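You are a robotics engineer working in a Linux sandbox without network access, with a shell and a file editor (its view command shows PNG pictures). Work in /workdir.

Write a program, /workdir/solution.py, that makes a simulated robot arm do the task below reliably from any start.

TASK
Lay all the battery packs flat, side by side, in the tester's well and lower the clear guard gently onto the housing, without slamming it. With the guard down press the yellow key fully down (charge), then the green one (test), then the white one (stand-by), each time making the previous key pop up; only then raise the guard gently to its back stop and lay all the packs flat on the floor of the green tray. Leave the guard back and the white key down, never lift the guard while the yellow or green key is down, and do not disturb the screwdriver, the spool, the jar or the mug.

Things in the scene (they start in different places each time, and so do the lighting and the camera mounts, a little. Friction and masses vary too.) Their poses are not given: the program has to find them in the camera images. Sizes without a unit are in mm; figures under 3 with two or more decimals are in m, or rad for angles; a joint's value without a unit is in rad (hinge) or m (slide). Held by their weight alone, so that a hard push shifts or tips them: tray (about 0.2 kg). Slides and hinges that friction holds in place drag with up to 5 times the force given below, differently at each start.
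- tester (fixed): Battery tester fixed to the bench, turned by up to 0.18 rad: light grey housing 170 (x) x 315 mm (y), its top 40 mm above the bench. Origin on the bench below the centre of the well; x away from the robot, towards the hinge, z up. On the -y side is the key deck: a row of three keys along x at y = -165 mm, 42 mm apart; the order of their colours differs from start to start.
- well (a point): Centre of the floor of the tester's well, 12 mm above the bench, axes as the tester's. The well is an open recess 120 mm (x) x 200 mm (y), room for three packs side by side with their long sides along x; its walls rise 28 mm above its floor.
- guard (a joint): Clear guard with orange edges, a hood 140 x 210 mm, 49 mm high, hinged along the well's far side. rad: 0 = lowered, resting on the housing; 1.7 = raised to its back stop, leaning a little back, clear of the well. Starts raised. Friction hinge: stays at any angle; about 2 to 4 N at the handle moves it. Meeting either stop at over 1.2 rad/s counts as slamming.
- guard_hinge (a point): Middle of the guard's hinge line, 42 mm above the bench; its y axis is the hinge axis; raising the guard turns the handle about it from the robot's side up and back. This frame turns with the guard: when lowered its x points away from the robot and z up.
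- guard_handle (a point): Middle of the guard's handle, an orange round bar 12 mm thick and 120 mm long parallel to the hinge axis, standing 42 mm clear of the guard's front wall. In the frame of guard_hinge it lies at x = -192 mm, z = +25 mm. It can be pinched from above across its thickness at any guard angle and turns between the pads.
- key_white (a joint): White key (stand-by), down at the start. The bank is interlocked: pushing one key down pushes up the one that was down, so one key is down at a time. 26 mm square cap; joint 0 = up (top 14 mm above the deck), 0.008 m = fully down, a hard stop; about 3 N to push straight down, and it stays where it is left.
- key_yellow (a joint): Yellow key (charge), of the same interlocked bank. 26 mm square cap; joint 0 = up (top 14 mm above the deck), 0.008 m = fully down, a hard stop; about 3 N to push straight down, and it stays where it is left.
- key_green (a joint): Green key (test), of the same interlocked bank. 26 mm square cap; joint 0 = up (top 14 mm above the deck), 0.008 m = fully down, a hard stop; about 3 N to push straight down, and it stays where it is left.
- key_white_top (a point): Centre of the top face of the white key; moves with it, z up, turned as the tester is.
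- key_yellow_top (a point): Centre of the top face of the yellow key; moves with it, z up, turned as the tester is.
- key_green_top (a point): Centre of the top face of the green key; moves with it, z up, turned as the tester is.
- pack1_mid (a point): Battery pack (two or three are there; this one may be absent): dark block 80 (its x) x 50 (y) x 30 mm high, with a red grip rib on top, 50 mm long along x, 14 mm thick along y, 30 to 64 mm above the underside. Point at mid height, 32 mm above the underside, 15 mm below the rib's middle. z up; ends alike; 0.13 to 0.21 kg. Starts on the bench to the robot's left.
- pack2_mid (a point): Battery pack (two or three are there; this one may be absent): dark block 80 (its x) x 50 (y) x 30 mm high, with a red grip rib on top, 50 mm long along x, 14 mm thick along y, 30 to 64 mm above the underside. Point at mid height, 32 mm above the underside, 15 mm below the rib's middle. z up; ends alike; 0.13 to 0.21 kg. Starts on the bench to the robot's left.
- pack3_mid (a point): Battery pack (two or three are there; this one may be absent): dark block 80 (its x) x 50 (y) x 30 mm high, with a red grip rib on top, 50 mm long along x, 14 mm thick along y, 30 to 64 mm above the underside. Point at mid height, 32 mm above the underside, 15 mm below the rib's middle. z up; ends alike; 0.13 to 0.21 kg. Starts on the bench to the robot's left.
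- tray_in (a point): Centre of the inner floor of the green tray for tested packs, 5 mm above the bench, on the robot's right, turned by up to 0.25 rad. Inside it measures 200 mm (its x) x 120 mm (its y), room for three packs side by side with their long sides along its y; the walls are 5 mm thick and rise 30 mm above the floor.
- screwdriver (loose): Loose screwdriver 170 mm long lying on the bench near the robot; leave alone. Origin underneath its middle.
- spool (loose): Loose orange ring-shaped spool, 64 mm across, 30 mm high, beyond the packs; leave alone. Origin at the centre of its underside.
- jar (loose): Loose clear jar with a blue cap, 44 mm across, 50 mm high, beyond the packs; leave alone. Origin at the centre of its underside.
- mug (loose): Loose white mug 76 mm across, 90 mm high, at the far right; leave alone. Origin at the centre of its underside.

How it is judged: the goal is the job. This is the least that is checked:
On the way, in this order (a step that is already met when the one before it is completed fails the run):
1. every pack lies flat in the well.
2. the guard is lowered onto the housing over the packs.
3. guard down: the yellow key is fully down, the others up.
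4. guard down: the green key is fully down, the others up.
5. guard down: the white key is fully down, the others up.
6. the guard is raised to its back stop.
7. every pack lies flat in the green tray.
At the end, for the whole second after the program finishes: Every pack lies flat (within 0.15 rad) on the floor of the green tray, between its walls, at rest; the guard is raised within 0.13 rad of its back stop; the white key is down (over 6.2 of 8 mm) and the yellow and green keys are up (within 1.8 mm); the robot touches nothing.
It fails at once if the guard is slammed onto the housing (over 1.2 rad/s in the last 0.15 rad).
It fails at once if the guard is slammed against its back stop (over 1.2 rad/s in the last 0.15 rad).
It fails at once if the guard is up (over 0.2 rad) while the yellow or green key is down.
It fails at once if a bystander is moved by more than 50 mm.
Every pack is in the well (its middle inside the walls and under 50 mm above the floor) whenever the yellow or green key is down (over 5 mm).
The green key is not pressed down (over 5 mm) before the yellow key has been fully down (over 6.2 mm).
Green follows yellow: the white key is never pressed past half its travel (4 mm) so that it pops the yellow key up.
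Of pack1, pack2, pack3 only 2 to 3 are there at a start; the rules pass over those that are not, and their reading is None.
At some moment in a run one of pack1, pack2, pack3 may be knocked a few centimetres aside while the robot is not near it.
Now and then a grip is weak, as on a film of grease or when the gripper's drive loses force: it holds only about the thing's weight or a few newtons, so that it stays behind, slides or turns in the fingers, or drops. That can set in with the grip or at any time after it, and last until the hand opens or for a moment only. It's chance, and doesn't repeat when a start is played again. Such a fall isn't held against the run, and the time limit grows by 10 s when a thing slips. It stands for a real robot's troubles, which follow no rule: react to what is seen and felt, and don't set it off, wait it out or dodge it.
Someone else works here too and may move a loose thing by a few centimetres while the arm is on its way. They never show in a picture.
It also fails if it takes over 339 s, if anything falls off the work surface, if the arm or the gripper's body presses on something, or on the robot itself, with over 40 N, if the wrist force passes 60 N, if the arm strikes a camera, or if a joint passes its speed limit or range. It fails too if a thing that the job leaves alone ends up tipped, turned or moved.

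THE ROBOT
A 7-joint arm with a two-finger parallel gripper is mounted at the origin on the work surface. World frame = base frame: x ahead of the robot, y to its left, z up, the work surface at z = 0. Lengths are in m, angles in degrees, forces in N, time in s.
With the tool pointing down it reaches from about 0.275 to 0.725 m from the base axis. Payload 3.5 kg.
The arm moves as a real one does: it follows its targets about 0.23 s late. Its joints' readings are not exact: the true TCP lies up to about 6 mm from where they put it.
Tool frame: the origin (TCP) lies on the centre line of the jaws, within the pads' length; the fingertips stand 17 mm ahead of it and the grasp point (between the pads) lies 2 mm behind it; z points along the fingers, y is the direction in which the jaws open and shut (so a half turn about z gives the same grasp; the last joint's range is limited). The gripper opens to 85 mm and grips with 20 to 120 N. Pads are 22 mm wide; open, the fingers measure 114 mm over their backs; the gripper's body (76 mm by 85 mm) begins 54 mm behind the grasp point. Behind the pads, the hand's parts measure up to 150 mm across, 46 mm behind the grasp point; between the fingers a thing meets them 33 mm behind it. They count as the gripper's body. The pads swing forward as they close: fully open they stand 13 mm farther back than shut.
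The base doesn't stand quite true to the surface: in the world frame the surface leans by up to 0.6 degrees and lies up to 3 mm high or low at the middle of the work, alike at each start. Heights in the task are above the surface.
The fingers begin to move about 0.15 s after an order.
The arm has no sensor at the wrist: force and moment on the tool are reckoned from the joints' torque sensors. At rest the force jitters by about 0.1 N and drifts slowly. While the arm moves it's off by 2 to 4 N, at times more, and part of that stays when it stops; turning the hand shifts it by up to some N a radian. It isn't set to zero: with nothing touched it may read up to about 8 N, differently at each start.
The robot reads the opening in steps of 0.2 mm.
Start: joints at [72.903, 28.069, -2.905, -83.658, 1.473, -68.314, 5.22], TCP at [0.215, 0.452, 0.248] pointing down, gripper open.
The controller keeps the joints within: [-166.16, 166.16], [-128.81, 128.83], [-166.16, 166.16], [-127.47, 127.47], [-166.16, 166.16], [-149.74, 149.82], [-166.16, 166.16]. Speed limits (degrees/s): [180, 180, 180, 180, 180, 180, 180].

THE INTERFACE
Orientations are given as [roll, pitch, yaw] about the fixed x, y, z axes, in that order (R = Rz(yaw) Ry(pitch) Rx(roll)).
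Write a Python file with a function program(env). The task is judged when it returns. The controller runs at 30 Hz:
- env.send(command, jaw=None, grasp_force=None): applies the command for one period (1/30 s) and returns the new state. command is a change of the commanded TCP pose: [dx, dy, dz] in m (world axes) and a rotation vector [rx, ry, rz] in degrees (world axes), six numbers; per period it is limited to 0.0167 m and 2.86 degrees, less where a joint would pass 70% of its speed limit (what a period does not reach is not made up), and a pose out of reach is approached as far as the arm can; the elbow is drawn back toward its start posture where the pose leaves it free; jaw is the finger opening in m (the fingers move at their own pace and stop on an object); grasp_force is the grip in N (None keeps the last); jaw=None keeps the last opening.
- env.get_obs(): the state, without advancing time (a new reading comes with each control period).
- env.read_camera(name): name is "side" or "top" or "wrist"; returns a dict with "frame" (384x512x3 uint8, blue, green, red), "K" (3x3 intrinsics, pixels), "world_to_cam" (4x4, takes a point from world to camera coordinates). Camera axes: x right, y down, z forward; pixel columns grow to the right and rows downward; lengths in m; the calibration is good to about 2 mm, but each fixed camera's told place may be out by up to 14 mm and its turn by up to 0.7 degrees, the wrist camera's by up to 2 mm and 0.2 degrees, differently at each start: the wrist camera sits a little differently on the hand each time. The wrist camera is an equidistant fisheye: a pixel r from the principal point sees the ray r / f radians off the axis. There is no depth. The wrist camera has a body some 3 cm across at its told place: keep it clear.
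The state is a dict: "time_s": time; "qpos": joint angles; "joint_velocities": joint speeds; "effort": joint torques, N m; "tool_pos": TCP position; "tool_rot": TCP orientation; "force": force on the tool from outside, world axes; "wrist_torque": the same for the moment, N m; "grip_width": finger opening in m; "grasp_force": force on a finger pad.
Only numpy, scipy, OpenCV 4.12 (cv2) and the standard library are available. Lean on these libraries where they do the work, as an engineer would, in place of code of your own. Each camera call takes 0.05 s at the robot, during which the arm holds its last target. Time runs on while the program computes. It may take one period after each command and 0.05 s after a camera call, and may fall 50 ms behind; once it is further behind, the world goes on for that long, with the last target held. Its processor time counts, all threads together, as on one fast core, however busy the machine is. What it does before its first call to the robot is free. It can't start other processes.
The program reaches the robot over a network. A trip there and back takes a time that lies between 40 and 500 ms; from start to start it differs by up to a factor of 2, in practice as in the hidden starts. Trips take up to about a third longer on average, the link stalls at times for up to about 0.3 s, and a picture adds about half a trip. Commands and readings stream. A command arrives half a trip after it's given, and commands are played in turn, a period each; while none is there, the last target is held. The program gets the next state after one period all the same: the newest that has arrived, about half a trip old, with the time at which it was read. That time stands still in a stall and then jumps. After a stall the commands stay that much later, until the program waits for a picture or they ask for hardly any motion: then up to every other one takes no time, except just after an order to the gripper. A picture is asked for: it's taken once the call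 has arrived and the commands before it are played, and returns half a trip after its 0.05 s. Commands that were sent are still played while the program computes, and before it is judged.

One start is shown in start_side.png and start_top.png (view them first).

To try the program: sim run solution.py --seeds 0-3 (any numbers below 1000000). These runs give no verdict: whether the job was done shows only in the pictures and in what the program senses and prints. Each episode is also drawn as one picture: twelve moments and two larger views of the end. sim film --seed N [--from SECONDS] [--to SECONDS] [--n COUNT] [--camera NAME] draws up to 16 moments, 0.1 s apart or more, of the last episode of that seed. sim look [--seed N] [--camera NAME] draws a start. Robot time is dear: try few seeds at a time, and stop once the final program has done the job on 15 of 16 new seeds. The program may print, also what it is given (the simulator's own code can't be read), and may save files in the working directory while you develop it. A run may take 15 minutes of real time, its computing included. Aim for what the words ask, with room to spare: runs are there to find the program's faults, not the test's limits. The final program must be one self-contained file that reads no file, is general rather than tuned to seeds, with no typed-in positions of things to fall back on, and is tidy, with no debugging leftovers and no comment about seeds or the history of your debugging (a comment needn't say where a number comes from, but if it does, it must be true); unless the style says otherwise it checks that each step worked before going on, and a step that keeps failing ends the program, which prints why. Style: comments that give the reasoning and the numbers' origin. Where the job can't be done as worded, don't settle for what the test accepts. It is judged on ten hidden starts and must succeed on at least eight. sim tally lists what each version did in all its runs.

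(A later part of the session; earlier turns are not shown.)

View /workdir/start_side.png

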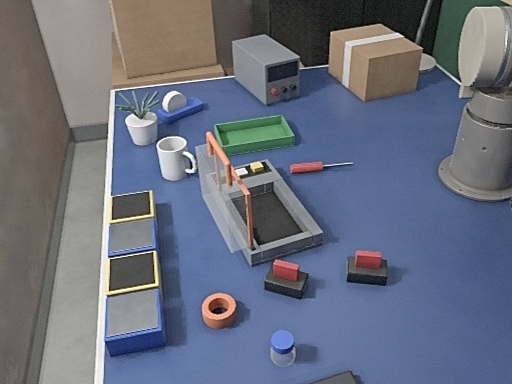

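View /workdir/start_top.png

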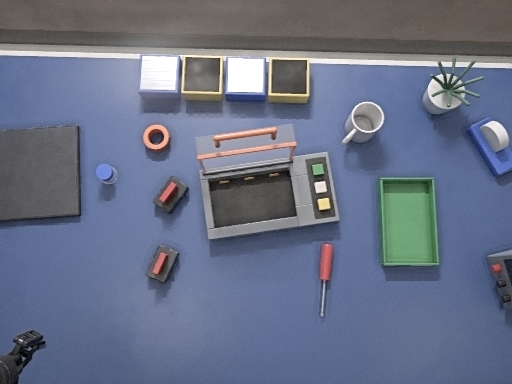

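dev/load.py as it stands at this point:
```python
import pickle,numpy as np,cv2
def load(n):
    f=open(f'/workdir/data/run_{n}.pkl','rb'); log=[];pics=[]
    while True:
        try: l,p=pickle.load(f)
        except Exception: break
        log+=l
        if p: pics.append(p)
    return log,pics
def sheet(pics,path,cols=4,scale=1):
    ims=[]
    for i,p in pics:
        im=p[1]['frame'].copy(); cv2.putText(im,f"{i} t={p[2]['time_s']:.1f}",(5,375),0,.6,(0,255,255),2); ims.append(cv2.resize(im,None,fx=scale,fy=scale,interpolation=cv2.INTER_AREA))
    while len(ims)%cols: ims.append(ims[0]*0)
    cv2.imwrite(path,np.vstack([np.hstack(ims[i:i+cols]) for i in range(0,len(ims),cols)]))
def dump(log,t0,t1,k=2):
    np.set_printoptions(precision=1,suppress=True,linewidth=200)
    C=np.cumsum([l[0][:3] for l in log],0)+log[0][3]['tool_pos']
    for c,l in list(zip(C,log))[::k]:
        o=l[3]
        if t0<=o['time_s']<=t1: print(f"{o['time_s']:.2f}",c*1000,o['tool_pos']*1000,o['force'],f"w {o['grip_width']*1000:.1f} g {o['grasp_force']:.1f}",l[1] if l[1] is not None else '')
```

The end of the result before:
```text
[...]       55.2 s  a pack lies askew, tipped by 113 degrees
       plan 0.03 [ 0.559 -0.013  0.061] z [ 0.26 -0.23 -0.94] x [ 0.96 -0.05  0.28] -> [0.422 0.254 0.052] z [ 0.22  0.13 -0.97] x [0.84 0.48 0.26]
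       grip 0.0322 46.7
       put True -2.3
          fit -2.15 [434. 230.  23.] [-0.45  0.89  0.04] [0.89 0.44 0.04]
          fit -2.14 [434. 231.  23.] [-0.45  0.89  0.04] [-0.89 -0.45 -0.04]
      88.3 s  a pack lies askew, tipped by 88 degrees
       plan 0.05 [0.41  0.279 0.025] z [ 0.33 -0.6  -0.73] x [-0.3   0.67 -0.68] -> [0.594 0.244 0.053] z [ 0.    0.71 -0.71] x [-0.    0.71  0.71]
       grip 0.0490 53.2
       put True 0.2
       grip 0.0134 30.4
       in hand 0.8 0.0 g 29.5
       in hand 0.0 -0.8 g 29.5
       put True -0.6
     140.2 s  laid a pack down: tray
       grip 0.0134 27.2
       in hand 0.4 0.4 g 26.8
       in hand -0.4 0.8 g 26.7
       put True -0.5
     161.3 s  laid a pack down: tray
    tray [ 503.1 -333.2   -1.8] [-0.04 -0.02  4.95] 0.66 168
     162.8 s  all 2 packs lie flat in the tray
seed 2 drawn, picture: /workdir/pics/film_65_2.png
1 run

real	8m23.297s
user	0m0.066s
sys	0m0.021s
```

```bash
cd /workdir && stat -c '%n birth %w mod %y' data/run_2705.pkl data/run_87790.pkl data/run_65660.pkl pics/film_64_10*.png data/run_63503.pkl pics/film_65_2.png dev/d2.py dev/out_100.txt; nproc; uptime
```

```text
data/run_2705.pkl birth 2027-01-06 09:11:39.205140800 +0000 mod 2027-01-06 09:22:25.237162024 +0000
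data/run_87790.pkl birth 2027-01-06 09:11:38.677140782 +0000 mod 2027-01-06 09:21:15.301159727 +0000
data/run_65660.pkl birth 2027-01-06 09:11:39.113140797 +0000 mod 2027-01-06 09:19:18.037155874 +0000
pics/film_64_100.png birth 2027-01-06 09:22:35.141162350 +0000 mod 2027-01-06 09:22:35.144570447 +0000
pics/film_64_101.png birth 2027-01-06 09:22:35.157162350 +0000 mod 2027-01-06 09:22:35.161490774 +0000
pics/film_64_102.png birth 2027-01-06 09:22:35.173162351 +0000 mod 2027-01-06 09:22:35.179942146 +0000
data/run_63503.pkl birth 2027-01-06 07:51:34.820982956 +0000 mod 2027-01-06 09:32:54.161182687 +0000
pics/film_65_2.png birth 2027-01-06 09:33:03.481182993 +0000 mod 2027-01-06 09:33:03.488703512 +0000
dev/d2.py birth 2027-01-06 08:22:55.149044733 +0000 mod 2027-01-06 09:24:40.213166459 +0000
dev/out_100.txt birth 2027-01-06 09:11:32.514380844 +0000 mod 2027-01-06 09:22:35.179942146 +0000
4
 09:33:11 up  2:06,  0 users,  load average: 0.96, 1.16, 1.40
```

```bash
cd /workdir && cat > dev/p9.py <<'E'
import time, numpy as np
def program(env):
    for name in ('wrist','wrist','wrist','top'):
        t=time.time(); env.read_camera(name); print(name, round(time.time()-t,2))
    t=time.time()
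    for i in range(60): env.send([0,0,0.0003,0,0,0])
    print('60 sends', round(time.time()-t,2))
    t=time.time()
    for i in range(60): env.send([0,0,0,0,0,0])
    print('60 holds', round(time.time()-t,2))
    t=time.time()
    for i in range(10): env.get_obs()
    print('10 obs', round(time.time()-t,2))
E
time sim run dev/p9.py --seeds 2; python3 - <<'E'
import sys; sys.path.insert(0,'/workdir/dev')
from load import *
for r in (2705,87790,65660,63503):
    l,p=load(r); print(r,len(l),len(p))
E
```

```text
seed 2: ran (6.39 s)
  peaks (forces smoothed over 0.04 s; joint_speed as a share of its limit): {'wrist_N': 0.21, 'joint_speed': 0.01}
  printed:
    wrist 2.65
    wrist 0.63
    wrist 1.3
    top 0.92
    60 sends 4.79
    60 holds 4.83
    10 obs 0.02
seed 2 drawn, picture: /workdir/pics/film_66_2.png
1 run
2705 4896 46
87790 5541 48
65660 4387 35
63503 4451 42

real	0m24.785s
user	0m0.047s
sys	0m0.027s
```

```bash
cd /workdir && python3 - <<'E'
import sys; sys.path.insert(0,'/workdir/dev')
from load import *
l,p=load(87790)
# segments of commands: motion / hold / jaw / camera gaps
t=[x[3]['time_s'] for x in l]
seg=[];cur=None
for i,x in enumerate(l):
    c=x[0]; m=np.linalg.norm(c[:3])*30; r=np.linalg.norm(c[3:])*30
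    k='hold' if m<1e-9 and r<1e-6 else 'move'
    if x[1] is not None: k='JAW%.3f'%x[1]
    if cur and cur[0]==k: cur[2]=i; cur[3]+=np.linalg.norm(c[:3]); cur[4]+=np.linalg.norm(c[3:])
    else: cur=[k,i,i,np.linalg.norm(c[:3]),np.linalg.norm(c[3:])]; seg.append(cur)
tot={}
for k,a,b,d,r in seg:
    n=(b-a+1)/30; tot[k[:3]]=tot.get(k[:3],0)+n
    if 28<t[a]<46 or 63<t[a]<165: print(f"{t[a]:6.1f} {k:9s} {n:4.1f}s {d*1000:5.0f}mm {r:4.0f}deg")
print(tot, t[-1])
E
```

```text
  28.1 JAW0.040   0.0s     0mm    0deg
  28.2 move       1.9s   382mm    9deg
  30.1 hold       0.5s     0mm    0deg
  31.0 move       0.6s    49mm    2deg
  31.6 hold       0.5s     0mm    0deg
  32.4 move       0.9s    45mm    2deg
  33.3 hold       0.2s     0mm    0deg
  33.5 JAW0.000   0.0s     0mm    0deg
  33.5 hold       0.6s     0mm    0deg
  34.5 move       0.6s    58mm    0deg
  35.1 hold       0.3s     0mm    0deg
  35.6 move       2.0s   304mm    9deg
  37.6 hold       0.5s     0mm    0deg
  38.4 move       0.6s    37mm    0deg
  39.0 hold       2.2s     0mm    0deg
  41.3 move       2.9s    12mm    0deg
  44.1 JAW0.040   0.0s     0mm    0deg
  44.2 hold       0.7s     0mm    0deg
  44.9 move       0.7s    68mm    0deg
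  45.6 JAW0.040   0.0s     0mm    0deg
  45.6 move       2.1s   414mm   10deg
  63.4 move       2.0s   109mm   91deg
  65.4 hold       0.5s     0mm    0deg
  66.3 move       1.2s   217mm   10deg
  67.5 JAW0.032   0.0s     0mm    0deg
  67.5 move       0.9s   144mm    0deg
  68.5 hold       0.5s     0mm    0deg
  69.3 move       1.3s    75mm    0deg
  70.5 hold       2.1s     0mm    0deg
  72.6 JAW0.000   0.0s     0mm    0deg
  72.7 hold       0.7s     0mm    0deg
  73.4 move       7.9s   315mm    0deg
  81.2 hold       1.5s     0mm    0deg
  82.7 move       5.1s    14mm    0deg
  87.8 JAW0.032   0.0s     0mm    0deg
  87.9 hold       0.6s     0mm    0deg
  88.5 move       1.0s    85mm    0deg
  89.5 hold       0.5s     0mm    0deg
  90.3 JAW0.000   0.0s     0mm    0deg
  90.3 move       1.0s   161mm   10deg
  91.3 hold       0.5s     0mm    0deg
  92.1 move       1.3s   144mm    0deg
  93.4 hold       1.8s     0mm    0deg
  95.2 move       1.0s     8mm    0deg
  96.2 hold       0.8s     0mm    0deg
  97.0 move       4.5s   174mm    0deg
 101.5 hold       0.5s     0mm    0deg
 102.2 move       1.1s   107mm    0deg
 103.4 hold       0.8s     0mm    0deg
 104.1 move       1.0s     8mm    0deg
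 105.2 hold       0.8s     0mm    0deg
 105.9 move       4.0s   136mm    0deg
 109.9 hold       0.5s     0mm    0deg
 110.7 move       1.4s   184mm    0deg
 112.1 hold       0.8s     0mm    0deg
 112.8 move       1.0s     8mm    0deg
 113.9 hold       0.6s     0mm    0deg
 114.5 move       4.2s   215mm    0deg
 118.8 hold       0.5s     0mm    0deg
 119.5 JAW0.032   0.0s     0mm    0deg
 119.6 move       1.0s   161mm   10deg
 120.6 hold       0.5s     0mm    0deg
 121.3 move       1.3s    79mm    0deg
 122.7 hold       2.1s     0mm    0deg
 124.7 JAW0.000   0.0s     0mm    0deg
 124.8 hold       0.6s     0mm    0deg
 125.4 move       8.1s   325mm    0deg
 133.5 hold       0.6s     0mm    0deg
 134.1 move       1.4s    11mm    0deg
 135.5 JAW0.032   0.0s     0mm    0deg
 135.5 hold       0.8s     0mm    0deg
 136.3 move       1.0s    82mm    0deg
 137.3 hold       0.5s     0mm    0deg
 138.1 move       2.5s   450mm   23deg
 140.6 hold       0.5s     0mm    0deg
 141.4 JAW0.040   0.0s     0mm    0deg
 141.4 move       2.3s   227mm  102deg
 143.7 hold       0.5s     0mm    0deg
 144.5 move       0.5s    45mm    2deg
 145.0 hold       0.5s     0mm    0deg
 145.8 move       0.9s    45mm    1deg
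 146.8 hold       0.2s     0mm    0deg
 146.9 JAW0.000   0.0s     0mm    0deg
 147.0 hold       0.6s     0mm    0deg
 147.9 move       0.6s    58mm    0deg
 148.5 hold       0.3s     0mm    0deg
 149.1 move       2.4s   332mm  106deg
 151.4 hold       0.5s     0mm    0deg
 152.3 move       1.0s    59mm    0deg
 153.3 hold       2.2s     0mm    0deg
 155.5 move       2.2s    10mm    0deg
 157.7 JAW0.040   0.0s     0mm    0deg
 157.8 hold       0.6s     0mm    0deg
 158.4 move       0.7s    68mm    0deg
 159.1 JAW0.040   0.0s     0mm    0deg
 159.1 move       2.4s   372mm  105deg
 161.4 hold       0.5s     0mm    0deg
 162.3 move       0.5s    46mm    0deg
 162.9 hold       0.5s     0mm    0deg
 163.7 move       0.9s    45mm    2deg
 164.6 hold       0.2s     0mm    0deg
 164.8 JAW0.000   0.0s     0mm    0deg
 164.8 hold       0.6s     0mm    0deg
{'mov': 127.5333333333333, 'hol': 56.23333333333333, 'JAW': 0.9333333333333332} 198.5583
```

```bash
cd /workdir && python3 - <<'E'
import sys; sys.path.insert(0,'/workdir/dev')
from load import *
np.set_printoptions(precision=1,suppress=True,linewidth=200)
l,p=load(87790)
for t0,t1 in ((38.9,44.3),(70.4,72.7),(81.0,88),(153.2,157.8)):
  print()
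  for x in l[::5]:
    o=x[3]
    if t0<=o['time_s']<=t1: print(f"{o['time_s']:.2f}",o['tool_pos']*1000,o['force'],o['joint_velocities'])
E
```

```text

38.95 [588.6  21.6 103.7] [ 7.4 -8.3 -1.7] [ 0.6  7.2 -0.7 -2.5  2.1  8.9 -1.4]
39.12 [587.1  21.4  90. ] [ 7.8 -8.7 -1.7] [ 0.3  8.1 -0.5 -2.1  2.2  9.3 -1.6]
39.29 [586.7  21.3  79.7] [ 8.8 -8.7 -2.2] [ 0.4  3.6 -0.8 -0.4  1.7  4.  -1.4]
39.46 [586.9  21.2  77.5] [ 9.5 -8.9 -2.1] [ 0.6  0.8 -0.9  0.   1.4  0.8 -1.3]
39.62 [586.5  21.2  76.7] [ 9.7 -8.6 -1.7] [ 0.4  0.6 -0.8 -0.   1.2  0.1 -1.1]
39.78 [586.   21.1  76.2] [ 9.3 -8.8 -2.1] [ 0.3  0.6 -0.8  1.   1.4 -0.1 -1.2]
39.96 [587.   21.2  76.6] [ 9.1 -8.7 -1.9] [ 0.7  0.4 -0.7  0.6  1.1  0.  -0.9]
40.12 [587.3  21.2  76.6] [ 9.2 -9.1 -2.1] [ 0.5  0.4 -0.7  0.7  1.2 -0.4 -0.9]
40.29 [587.1  21.2  76.6] [ 8.8 -9.1 -2.4] [ 0.5  0.3 -0.7  0.6  0.9 -0.4 -0.8]
40.46 [587.   21.2  76.6] [ 8.8 -8.9 -2.3] [ 0.5  0.3 -0.8  0.6  1.1 -0.4 -0.9]
40.61 [587.   21.2  76.6] [ 8.7 -9.  -2.3] [ 0.4  0.2 -0.7  0.4  0.9 -0.2 -1. ]
40.78 [587.   21.2  76.6] [ 8.7 -9.1 -2.4] [ 0.5  0.1 -0.6  0.4  1.  -0.1 -0.9]
40.96 [587.   21.2  76.6] [ 8.7 -9.1 -2.4] [ 0.3  0.2 -0.5  0.3  0.9 -0.2 -0.5]
41.12 [587.   21.2  76.6] [ 8.8 -9.  -2.3] [ 0.4  0.2 -0.7  0.2  0.8 -0.1 -0.6]
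41.29 [587.   21.2  76.6] [ 8.9 -9.2 -2.3] [ 0.4  0.1 -0.5  0.2  0.7 -0.3 -0.5]
41.46 [587.   21.2  76.6] [ 8.9 -9.1 -2.3] [ 0.3  0.2 -0.5  0.3  0.7 -0.1 -0.5]
41.61 [586.9  21.2  76.3] [ 9.  -9.3 -2.4] [ 0.3  0.5 -0.4  0.2  0.8 -0.1 -0.6]
41.76 [586.5  21.2  75.4] [ 9.1 -8.7 -1.9] [ 0.3  0.7 -0.4  0.1  0.7  0.1 -0.5]
41.94 [586.8  21.2  74.9] [ 9.2 -9.1 -1.8] [ 0.2  0.4 -0.3  0.2  0.6  0.5 -0.4]
42.12 [586.9  21.2  74.2] [ 8.7 -9.1 -1.4] [ 0.2  0.6 -0.3  0.2  0.5  0.6 -0.5]
42.29 [586.9  21.2  73.6] [ 8.7 -8.7 -1.6] [ 0.   0.3 -0.4  0.3  0.5  0.3 -0.3]
42.46 [587.   21.2  73. ] [ 8.9 -8.8 -1.4] [ 0.3  0.6 -0.3 -0.   0.6  0.3 -0.5]
42.61 [587.   21.2  72.4] [ 9.3 -8.9 -1.2] [ 0.3  0.4 -0.3  0.   0.6  0.4 -0.4]
42.79 [587.   21.2  71.8] [ 9.4 -8.9 -1. ] [ 0.1  0.4 -0.2 -0.   0.4  0.5 -0.4]
42.96 [587.   21.2  71.2] [ 9.8 -8.3 -1.2] [ 0.1  0.4 -0.2  0.   0.3  0.3 -0.3]
43.12 [587.   21.2  70.7] [ 9.7 -8.7 -0.9] [ 0.1  0.4 -0.2  0.1  0.5  0.4 -0.4]
43.28 [587.   21.2  70.1] [10.  -8.5 -0.9] [ 0.1  0.5 -0.3  0.1  0.5  0.5 -0.5]
43.46 [587.   21.2  69.5] [ 9.7 -8.5 -1.6] [ 0.1  0.4 -0.2  0.2  0.4  0.3 -0.3]
43.61 [587.   21.2  69. ] [ 9.9 -8.4 -1.8] [ 0.1  0.5 -0.2 -0.1  0.6  0.3 -0.5]
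43.78 [587.   21.2  68.4] [ 9.6 -8.5 -1.8] [-0.   0.5 -0.3  0.1  0.5  0.4 -0.3]
43.96 [587.1  21.2  68. ] [ 9.1 -8.4 -0.4] [ 0.1  0.2 -0.3  0.2  0.4  0.5 -0.4]
44.12 [587.5  21.1  67.9] [ 7.6 -8.3  5.4] [ 0.1  0.2 -0.2  0.1  0.3  0.5 -0.2]
44.29 [587.9  21.   67.9] [ 6.6 -8.1 10.3] [ 0.1  0.3 -0.4  0.1  0.4  0.4 -0.1]

70.55 [700.4  25.2 252.7] [  9.3 -12.6   0. ] [-0.6  3.5  1.1 -5.4 -1.1  8.5  0.8]
70.72 [701.7  25.1 243.7] [  8.8 -13.7   0.9] [-0.2  1.2  0.5 -2.6 -0.6  3.8  0.6]
70.87 [702.8  25.  240.6] [  9.4 -13.1   0.3] [-0.9  0.7  1.2 -2.  -1.1  2.3  0.6]
71.04 [703.   25.  238.7] [  8.9 -12.9   0.8] [-0.8  0.   1.7 -1.  -1.4  0.6  0.7]
71.22 [703.   25.  237.3] [  8.9 -13.    0.5] [-0.8 -0.1  1.6 -0.9 -1.4  0.4  0.8]
71.38 [702.8  25.  236.7] [  9.1 -13.   -0.3] [-0.7 -1.   1.7 -0.8 -1.1  0.2  0.8]
71.55 [703.1  25.  237.9] [  9.  -13.5  -0.9] [-0.9 -0.8  1.5 -0.9 -1.2  0.2  0.6]
71.71 [703.1  25.  238. ] [  9.2 -13.6  -1.2] [-0.7 -0.4  1.4 -0.8 -1.1  0.1  0.6]
71.88 [703.1  25.  238.1] [  8.9 -13.5  -1.3] [-0.6 -0.4  1.5 -0.6 -1.   0.2  0.6]
72.02 [703.1  25.  238.2] [  8.8 -13.7  -1.5] [-0.6 -0.5  1.2 -0.7 -0.9  0.2  0.4]
72.22 [703.1  25.  238.2] [  8.9 -13.6  -1.4] [-0.4 -0.4  1.3 -0.7 -0.9  0.1  0.5]
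72.38 [703.1  25.  238.2] [  8.8 -13.7  -1.4] [-0.5 -0.3  1.1 -0.6 -0.9  0.1  0.6]
72.54 [703.1  25.  238.2] [  8.8 -13.7  -1.5] [-0.6 -0.4  1.  -0.7 -0.8  0.1  0.4]

81.03 [474.7  18.8  87.8] [ 3.9 -9.8  7.3] [ 0.3  2.1 -0.4 -0.8  1.9  2.6 -1.5]
81.22 [474.1  18.8  85. ] [  4.3 -10.    6.6] [ 0.2  1.5 -0.4 -0.5  1.6  1.8 -1.5]
81.38 [473.7  18.8  83.2] [  3.8 -10.2   6.7] [ 0.4  1.3 -0.5 -0.2  1.3  1.1 -1.2]
81.54 [473.5  18.8  82.2] [  3.9 -10.4   6.4] [ 0.4  0.7 -0.6 -0.2  1.2  0.5 -1.1]
81.71 [473.5  18.8  81.8] [  5.5 -10.2   6.1] [ 0.4  0.3 -0.6  0.1  1.1  0.3 -0.8]
81.88 [473.4  18.8  81.6] [  7.8 -10.2   5.9] [ 0.4  0.3 -0.6  0.2  0.9  0.2 -0.8]
82.03 [473.4  18.8  81.6] [  8.3 -10.    6. ] [ 0.3  0.3 -0.5  0.4  0.9 -0.1 -0.8]
82.21 [473.4  18.8  81.5] [  7.7 -10.    6.2] [ 0.4  0.3 -0.6  0.3  0.9 -0.2 -0.8]
82.38 [473.4  18.8  81.5] [ 7.1 -9.8  6.2] [ 0.5  0.1 -0.6  0.3  0.8 -0.1 -0.7]
82.55 [473.4  18.8  81.4] [ 6.9 -9.7  6.3] [ 0.3  0.2 -0.5  0.3  0.7 -0.4 -0.7]
82.72 [473.4  18.8  81.4] [ 7.  -9.9  6.3] [ 0.3  0.2 -0.5  0.4  0.8 -0.3 -0.6]
82.88 [473.4  18.8  81.4] [ 7.1 -9.9  6.2] [ 0.3  0.2 -0.4  0.3  0.6 -0.2 -0.6]
83.05 [473.4  18.8  81.4] [  7.  -10.    6.3] [ 0.4  0.4 -0.4  0.2  0.6 -0.  -0.7]
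83.11 [473.4  18.8  81.3] [ 7.2 -9.9  6.3] [ 0.2  0.6 -0.3  0.1  0.7  0.1 -0.6]
83.37 [473.2  18.8  80.5] [  8.8 -10.5   5.9] [ 0.2  0.5 -0.3  0.1  0.9  0.4 -0.7]
83.53 [473.2  18.8  80.2] [  8.9 -10.5   5.8] [ 0.3  0.1 -0.4  0.2  0.5  0.1 -0.7]
83.72 [473.1  18.8  79.9] [  9.1 -10.6   5.7] [ 0.1  0.6 -0.   0.1  0.6  0.3 -0.8]
83.88 [473.   18.8  79.3] [  9.3 -11.    5.9] [ 0.2  0.3 -0.1  0.1  0.7  0.4 -0.6]
84.05 [472.9  18.8  78.9] [  9.7 -11.2   6.1] [ 0.1  0.2 -0.3  0.2  0.5  0.2 -0.6]
84.22 [472.9  18.8  78.6] [  9.1 -11.4   6. ] [ 0.1  0.5 -0.1  0.1  0.4  0.3 -0.6]
84.38 [472.8  18.8  78.1] [  9.2 -11.5   6. ] [ 0.2  0.3 -0.2 -0.   0.6  0.3 -0.5]
84.55 [472.7  18.7  77.7] [  9.1 -11.3   6. ] [ 0.1  0.2 -0.2  0.   0.5  0.2 -0.5]
84.72 [472.7  18.7  77.2] [  9.9 -11.3   5.3] [ 0.1  0.4 -0.2 -0.1  0.5  0.4 -0.4]
84.88 [472.6  18.7  76.8] [  9.6 -11.2   5.1] [ 0.1  0.3 -0.1 -0.2  0.5  0.3 -0.4]
85.04 [472.5  18.7  76.4] [  9.7 -11.2   5.3] [ 0.1  0.4 -0.1  0.1  0.6  0.3 -0.4]
85.22 [472.5  18.7  75.9] [  9.2 -10.7   5.2] [ 0.2  0.3 -0.1  0.   0.5  0.3 -0.4]
85.38 [472.4  18.7  75.5] [  9.  -10.8   5.2] [-0.   0.3 -0.1 -0.   0.2  0.3 -0.3]
85.53 [472.3  18.7  75. ] [  9.1 -10.9   4.4] [ 0.   0.4 -0.   0.3  0.4  0.2 -0.3]
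85.72 [472.3  18.7  74.6] [  8.8 -10.8   4.7] [-0.   0.2 -0.1 -0.   0.5  0.1 -0.2]
85.88 [472.2  18.7  74.2] [  8.6 -11.    4.6] [-0.1  0.4 -0.1 -0.   0.4  0.4 -0.4]
86.05 [472.2  18.7  73.7] [  8.  -11.1   4.5] [ 0.1  0.4 -0.2  0.1  0.4  0.3 -0.5]
86.22 [472.1  18.7  73.3] [  7.6 -11.2   4.6] [ 0.1  0.5 -0.  -0.2  0.3  0.4 -0.3]
86.38 [472.1  18.7  72.9] [  7.3 -11.3   4.8] [ 0.   0.4 -0.1  0.   0.3  0.4 -0.3]
86.55 [472.   18.7  72.4] [  7.1 -11.2   4.7] [ 0.2  0.4 -0.2 -0.2  0.4  0.5 -0.4]
86.72 [471.9  18.7  72. ] [  7.2 -11.4   4.7] [ 0.1  0.5 -0.1  0.   0.5  0.4 -0.4]
86.88 [471.9  18.7  71.4] [  6.8 -11.3   5.3] [-0.1  0.4 -0.1 -0.   0.3  0.3 -0.4]
86.89 [471.9  18.7  71.4] [  6.8 -11.1   5.5] [ 0.   0.4 -0.  -0.1  0.4  0.3 -0.5]
87.22 [471.8  18.7  70.6] [  6.2 -11.2   6. ] [ 0.   0.2 -0.1 -0.   0.   0.1 -0.2]
87.38 [471.8  18.7  70.4] [  6.  -11.4   6.1] [ 0.   0.3 -0.  -0.1  0.3  0.2 -0.4]
87.52 [471.7  18.7  70.1] [  5.8 -11.    6.1] [ 0.1  0.3 -0.   0.1  0.4  0.3 -0.3]
87.72 [471.7  18.7  69.8] [ 1.8 -9.7 17. ] [ 0.1  0.  -0.   0.2  0.4 -0.1 -0.2]
87.88 [471.7  18.7  69.7] [ 0.5 -9.2 21.4] [-0.   0.1 -0.1 -0.   0.3  0.2 -0.3]

153.28 [ 431.4 -333.2   88.3] [  7.9 -17.5  -2.4] [-2.4  5.5  5.6 -4.2 -3.9 10.2  5.3]
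153.45 [ 431.3 -333.1   76.4] [  7.8 -13.8  -1.4] [-2.1  3.8  4.7 -3.  -3.8  7.5  4.7]
153.59 [ 431.2 -333.1   70.3] [  7.1 -14.4  -1.7] [-1.7  0.6  3.6 -2.3 -4.1  3.6  4.1]
153.75 [ 431.1 -333.3   67.8] [  8.2 -14.2  -3.3] [-1.3  0.2  3.  -1.8 -4.2  1.5  3.5]
153.95 [ 431.  -333.1   66.9] [  8.  -14.7  -2.9] [-1.2 -2.   2.5 -1.3 -4.1  0.7  3.2]
154.09 [ 431.3 -333.2   67.3] [  7.6 -14.5  -2.9] [-1.1 -1.5  2.4 -1.5 -3.9  0.6  3.1]
154.28 [ 431.3 -333.1   67.4] [  7.7 -14.6  -3. ] [-1.  -1.5  2.3 -1.3 -3.8  0.6  2.8]
154.44 [ 431.4 -333.1   67.4] [  7.6 -14.5  -3.1] [-1.1 -1.3  2.3 -1.2 -3.4  0.5  2.6]
154.62 [ 431.4 -333.1   67.4] [  7.8 -14.7  -3.1] [-0.9 -1.3  2.1 -1.2 -3.3  0.5  2.6]
154.77 [ 431.4 -333.1   67.4] [  7.8 -14.6  -3.2] [-1.1 -1.1  1.9 -1.2 -3.   0.4  2.4]
154.95 [ 431.4 -333.1   67.4] [  7.7 -14.5  -3.2] [-0.9 -1.   1.8 -1.  -2.9  0.3  2.3]
155.08 [ 431.4 -333.1   67.4] [  7.8 -14.6  -3.3] [-0.8 -1.   1.8 -1.  -2.9  0.3  2.1]
155.28 [ 431.4 -333.1   67.4] [  7.7 -14.5  -3.2] [-1.  -0.9  1.5 -1.  -2.8  0.2  2. ]
155.45 [ 431.4 -333.1   67.4] [  7.7 -14.5  -3.2] [-0.7 -0.9  1.5 -1.1 -2.6  0.2  1.9]
155.62 [ 431.4 -333.1   67.4] [  7.7 -14.5  -3.3] [-0.7 -0.8  1.4 -0.8 -2.3  0.2  1.9]
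155.78 [ 431.4 -333.1   67.4] [  7.7 -14.5  -3.3] [-0.9 -0.7  1.3 -0.8 -2.2  0.4  1.8]
155.95 [ 431.4 -333.1   66.7] [  7.5 -14.3  -3.1] [-0.8 -0.   1.4 -0.8 -2.1  0.7  1.8]
156.12 [ 431.3 -333.1   66. ] [  7.9 -14.5  -2.3] [-0.7 -0.5  1.4 -0.6 -1.9  0.5  1.6]
156.28 [ 431.4 -333.1   65.5] [  7.7 -14.3  -2.4] [-0.6 -0.2  1.2 -0.8 -1.8  0.4  1.6]
156.45 [ 431.4 -333.1   64.8] [  7.8 -14.2  -2.2] [-0.5 -0.3  1.1 -0.5 -1.6  0.7  1.4]
156.61 [ 431.4 -333.1   64.3] [  8.  -13.9  -2.2] [-0.7 -0.3  1.1 -0.7 -1.8  0.7  1.4]
156.78 [ 431.4 -333.1   63.6] [  7.6 -13.4  -2.2] [-0.6 -0.1  1.1 -0.7 -1.6  0.6  1.4]
156.95 [ 431.4 -333.1   63. ] [  7.9 -13.9  -2.3] [-0.5 -0.3  0.9 -0.8 -1.4  0.5  1.2]
157.12 [ 431.4 -333.1   62.4] [  7.7 -13.7  -2.4] [-0.3  0.   0.8 -0.6 -1.3  0.6  1.2]
157.28 [ 431.4 -333.1   61.7] [  7.3 -14.4  -2.3] [-0.7 -0.   0.8 -0.5 -1.3  0.6  1.1]
157.45 [ 431.4 -333.1   61.1] [  7.5 -14.4  -2.6] [-0.5 -0.1  0.6 -0.6 -1.3  0.5  1. ]
157.62 [ 431.4 -333.3   60.7] [  7.4 -13.9   0.7] [-0.3 -0.   0.4 -0.3 -1.2  0.4  0.7]
157.78 [ 431.4 -333.5   60.5] [  6.5 -12.    7.6] [-0.3 -0.2  0.4 -0.3 -1.2  0.5  1.1]
```

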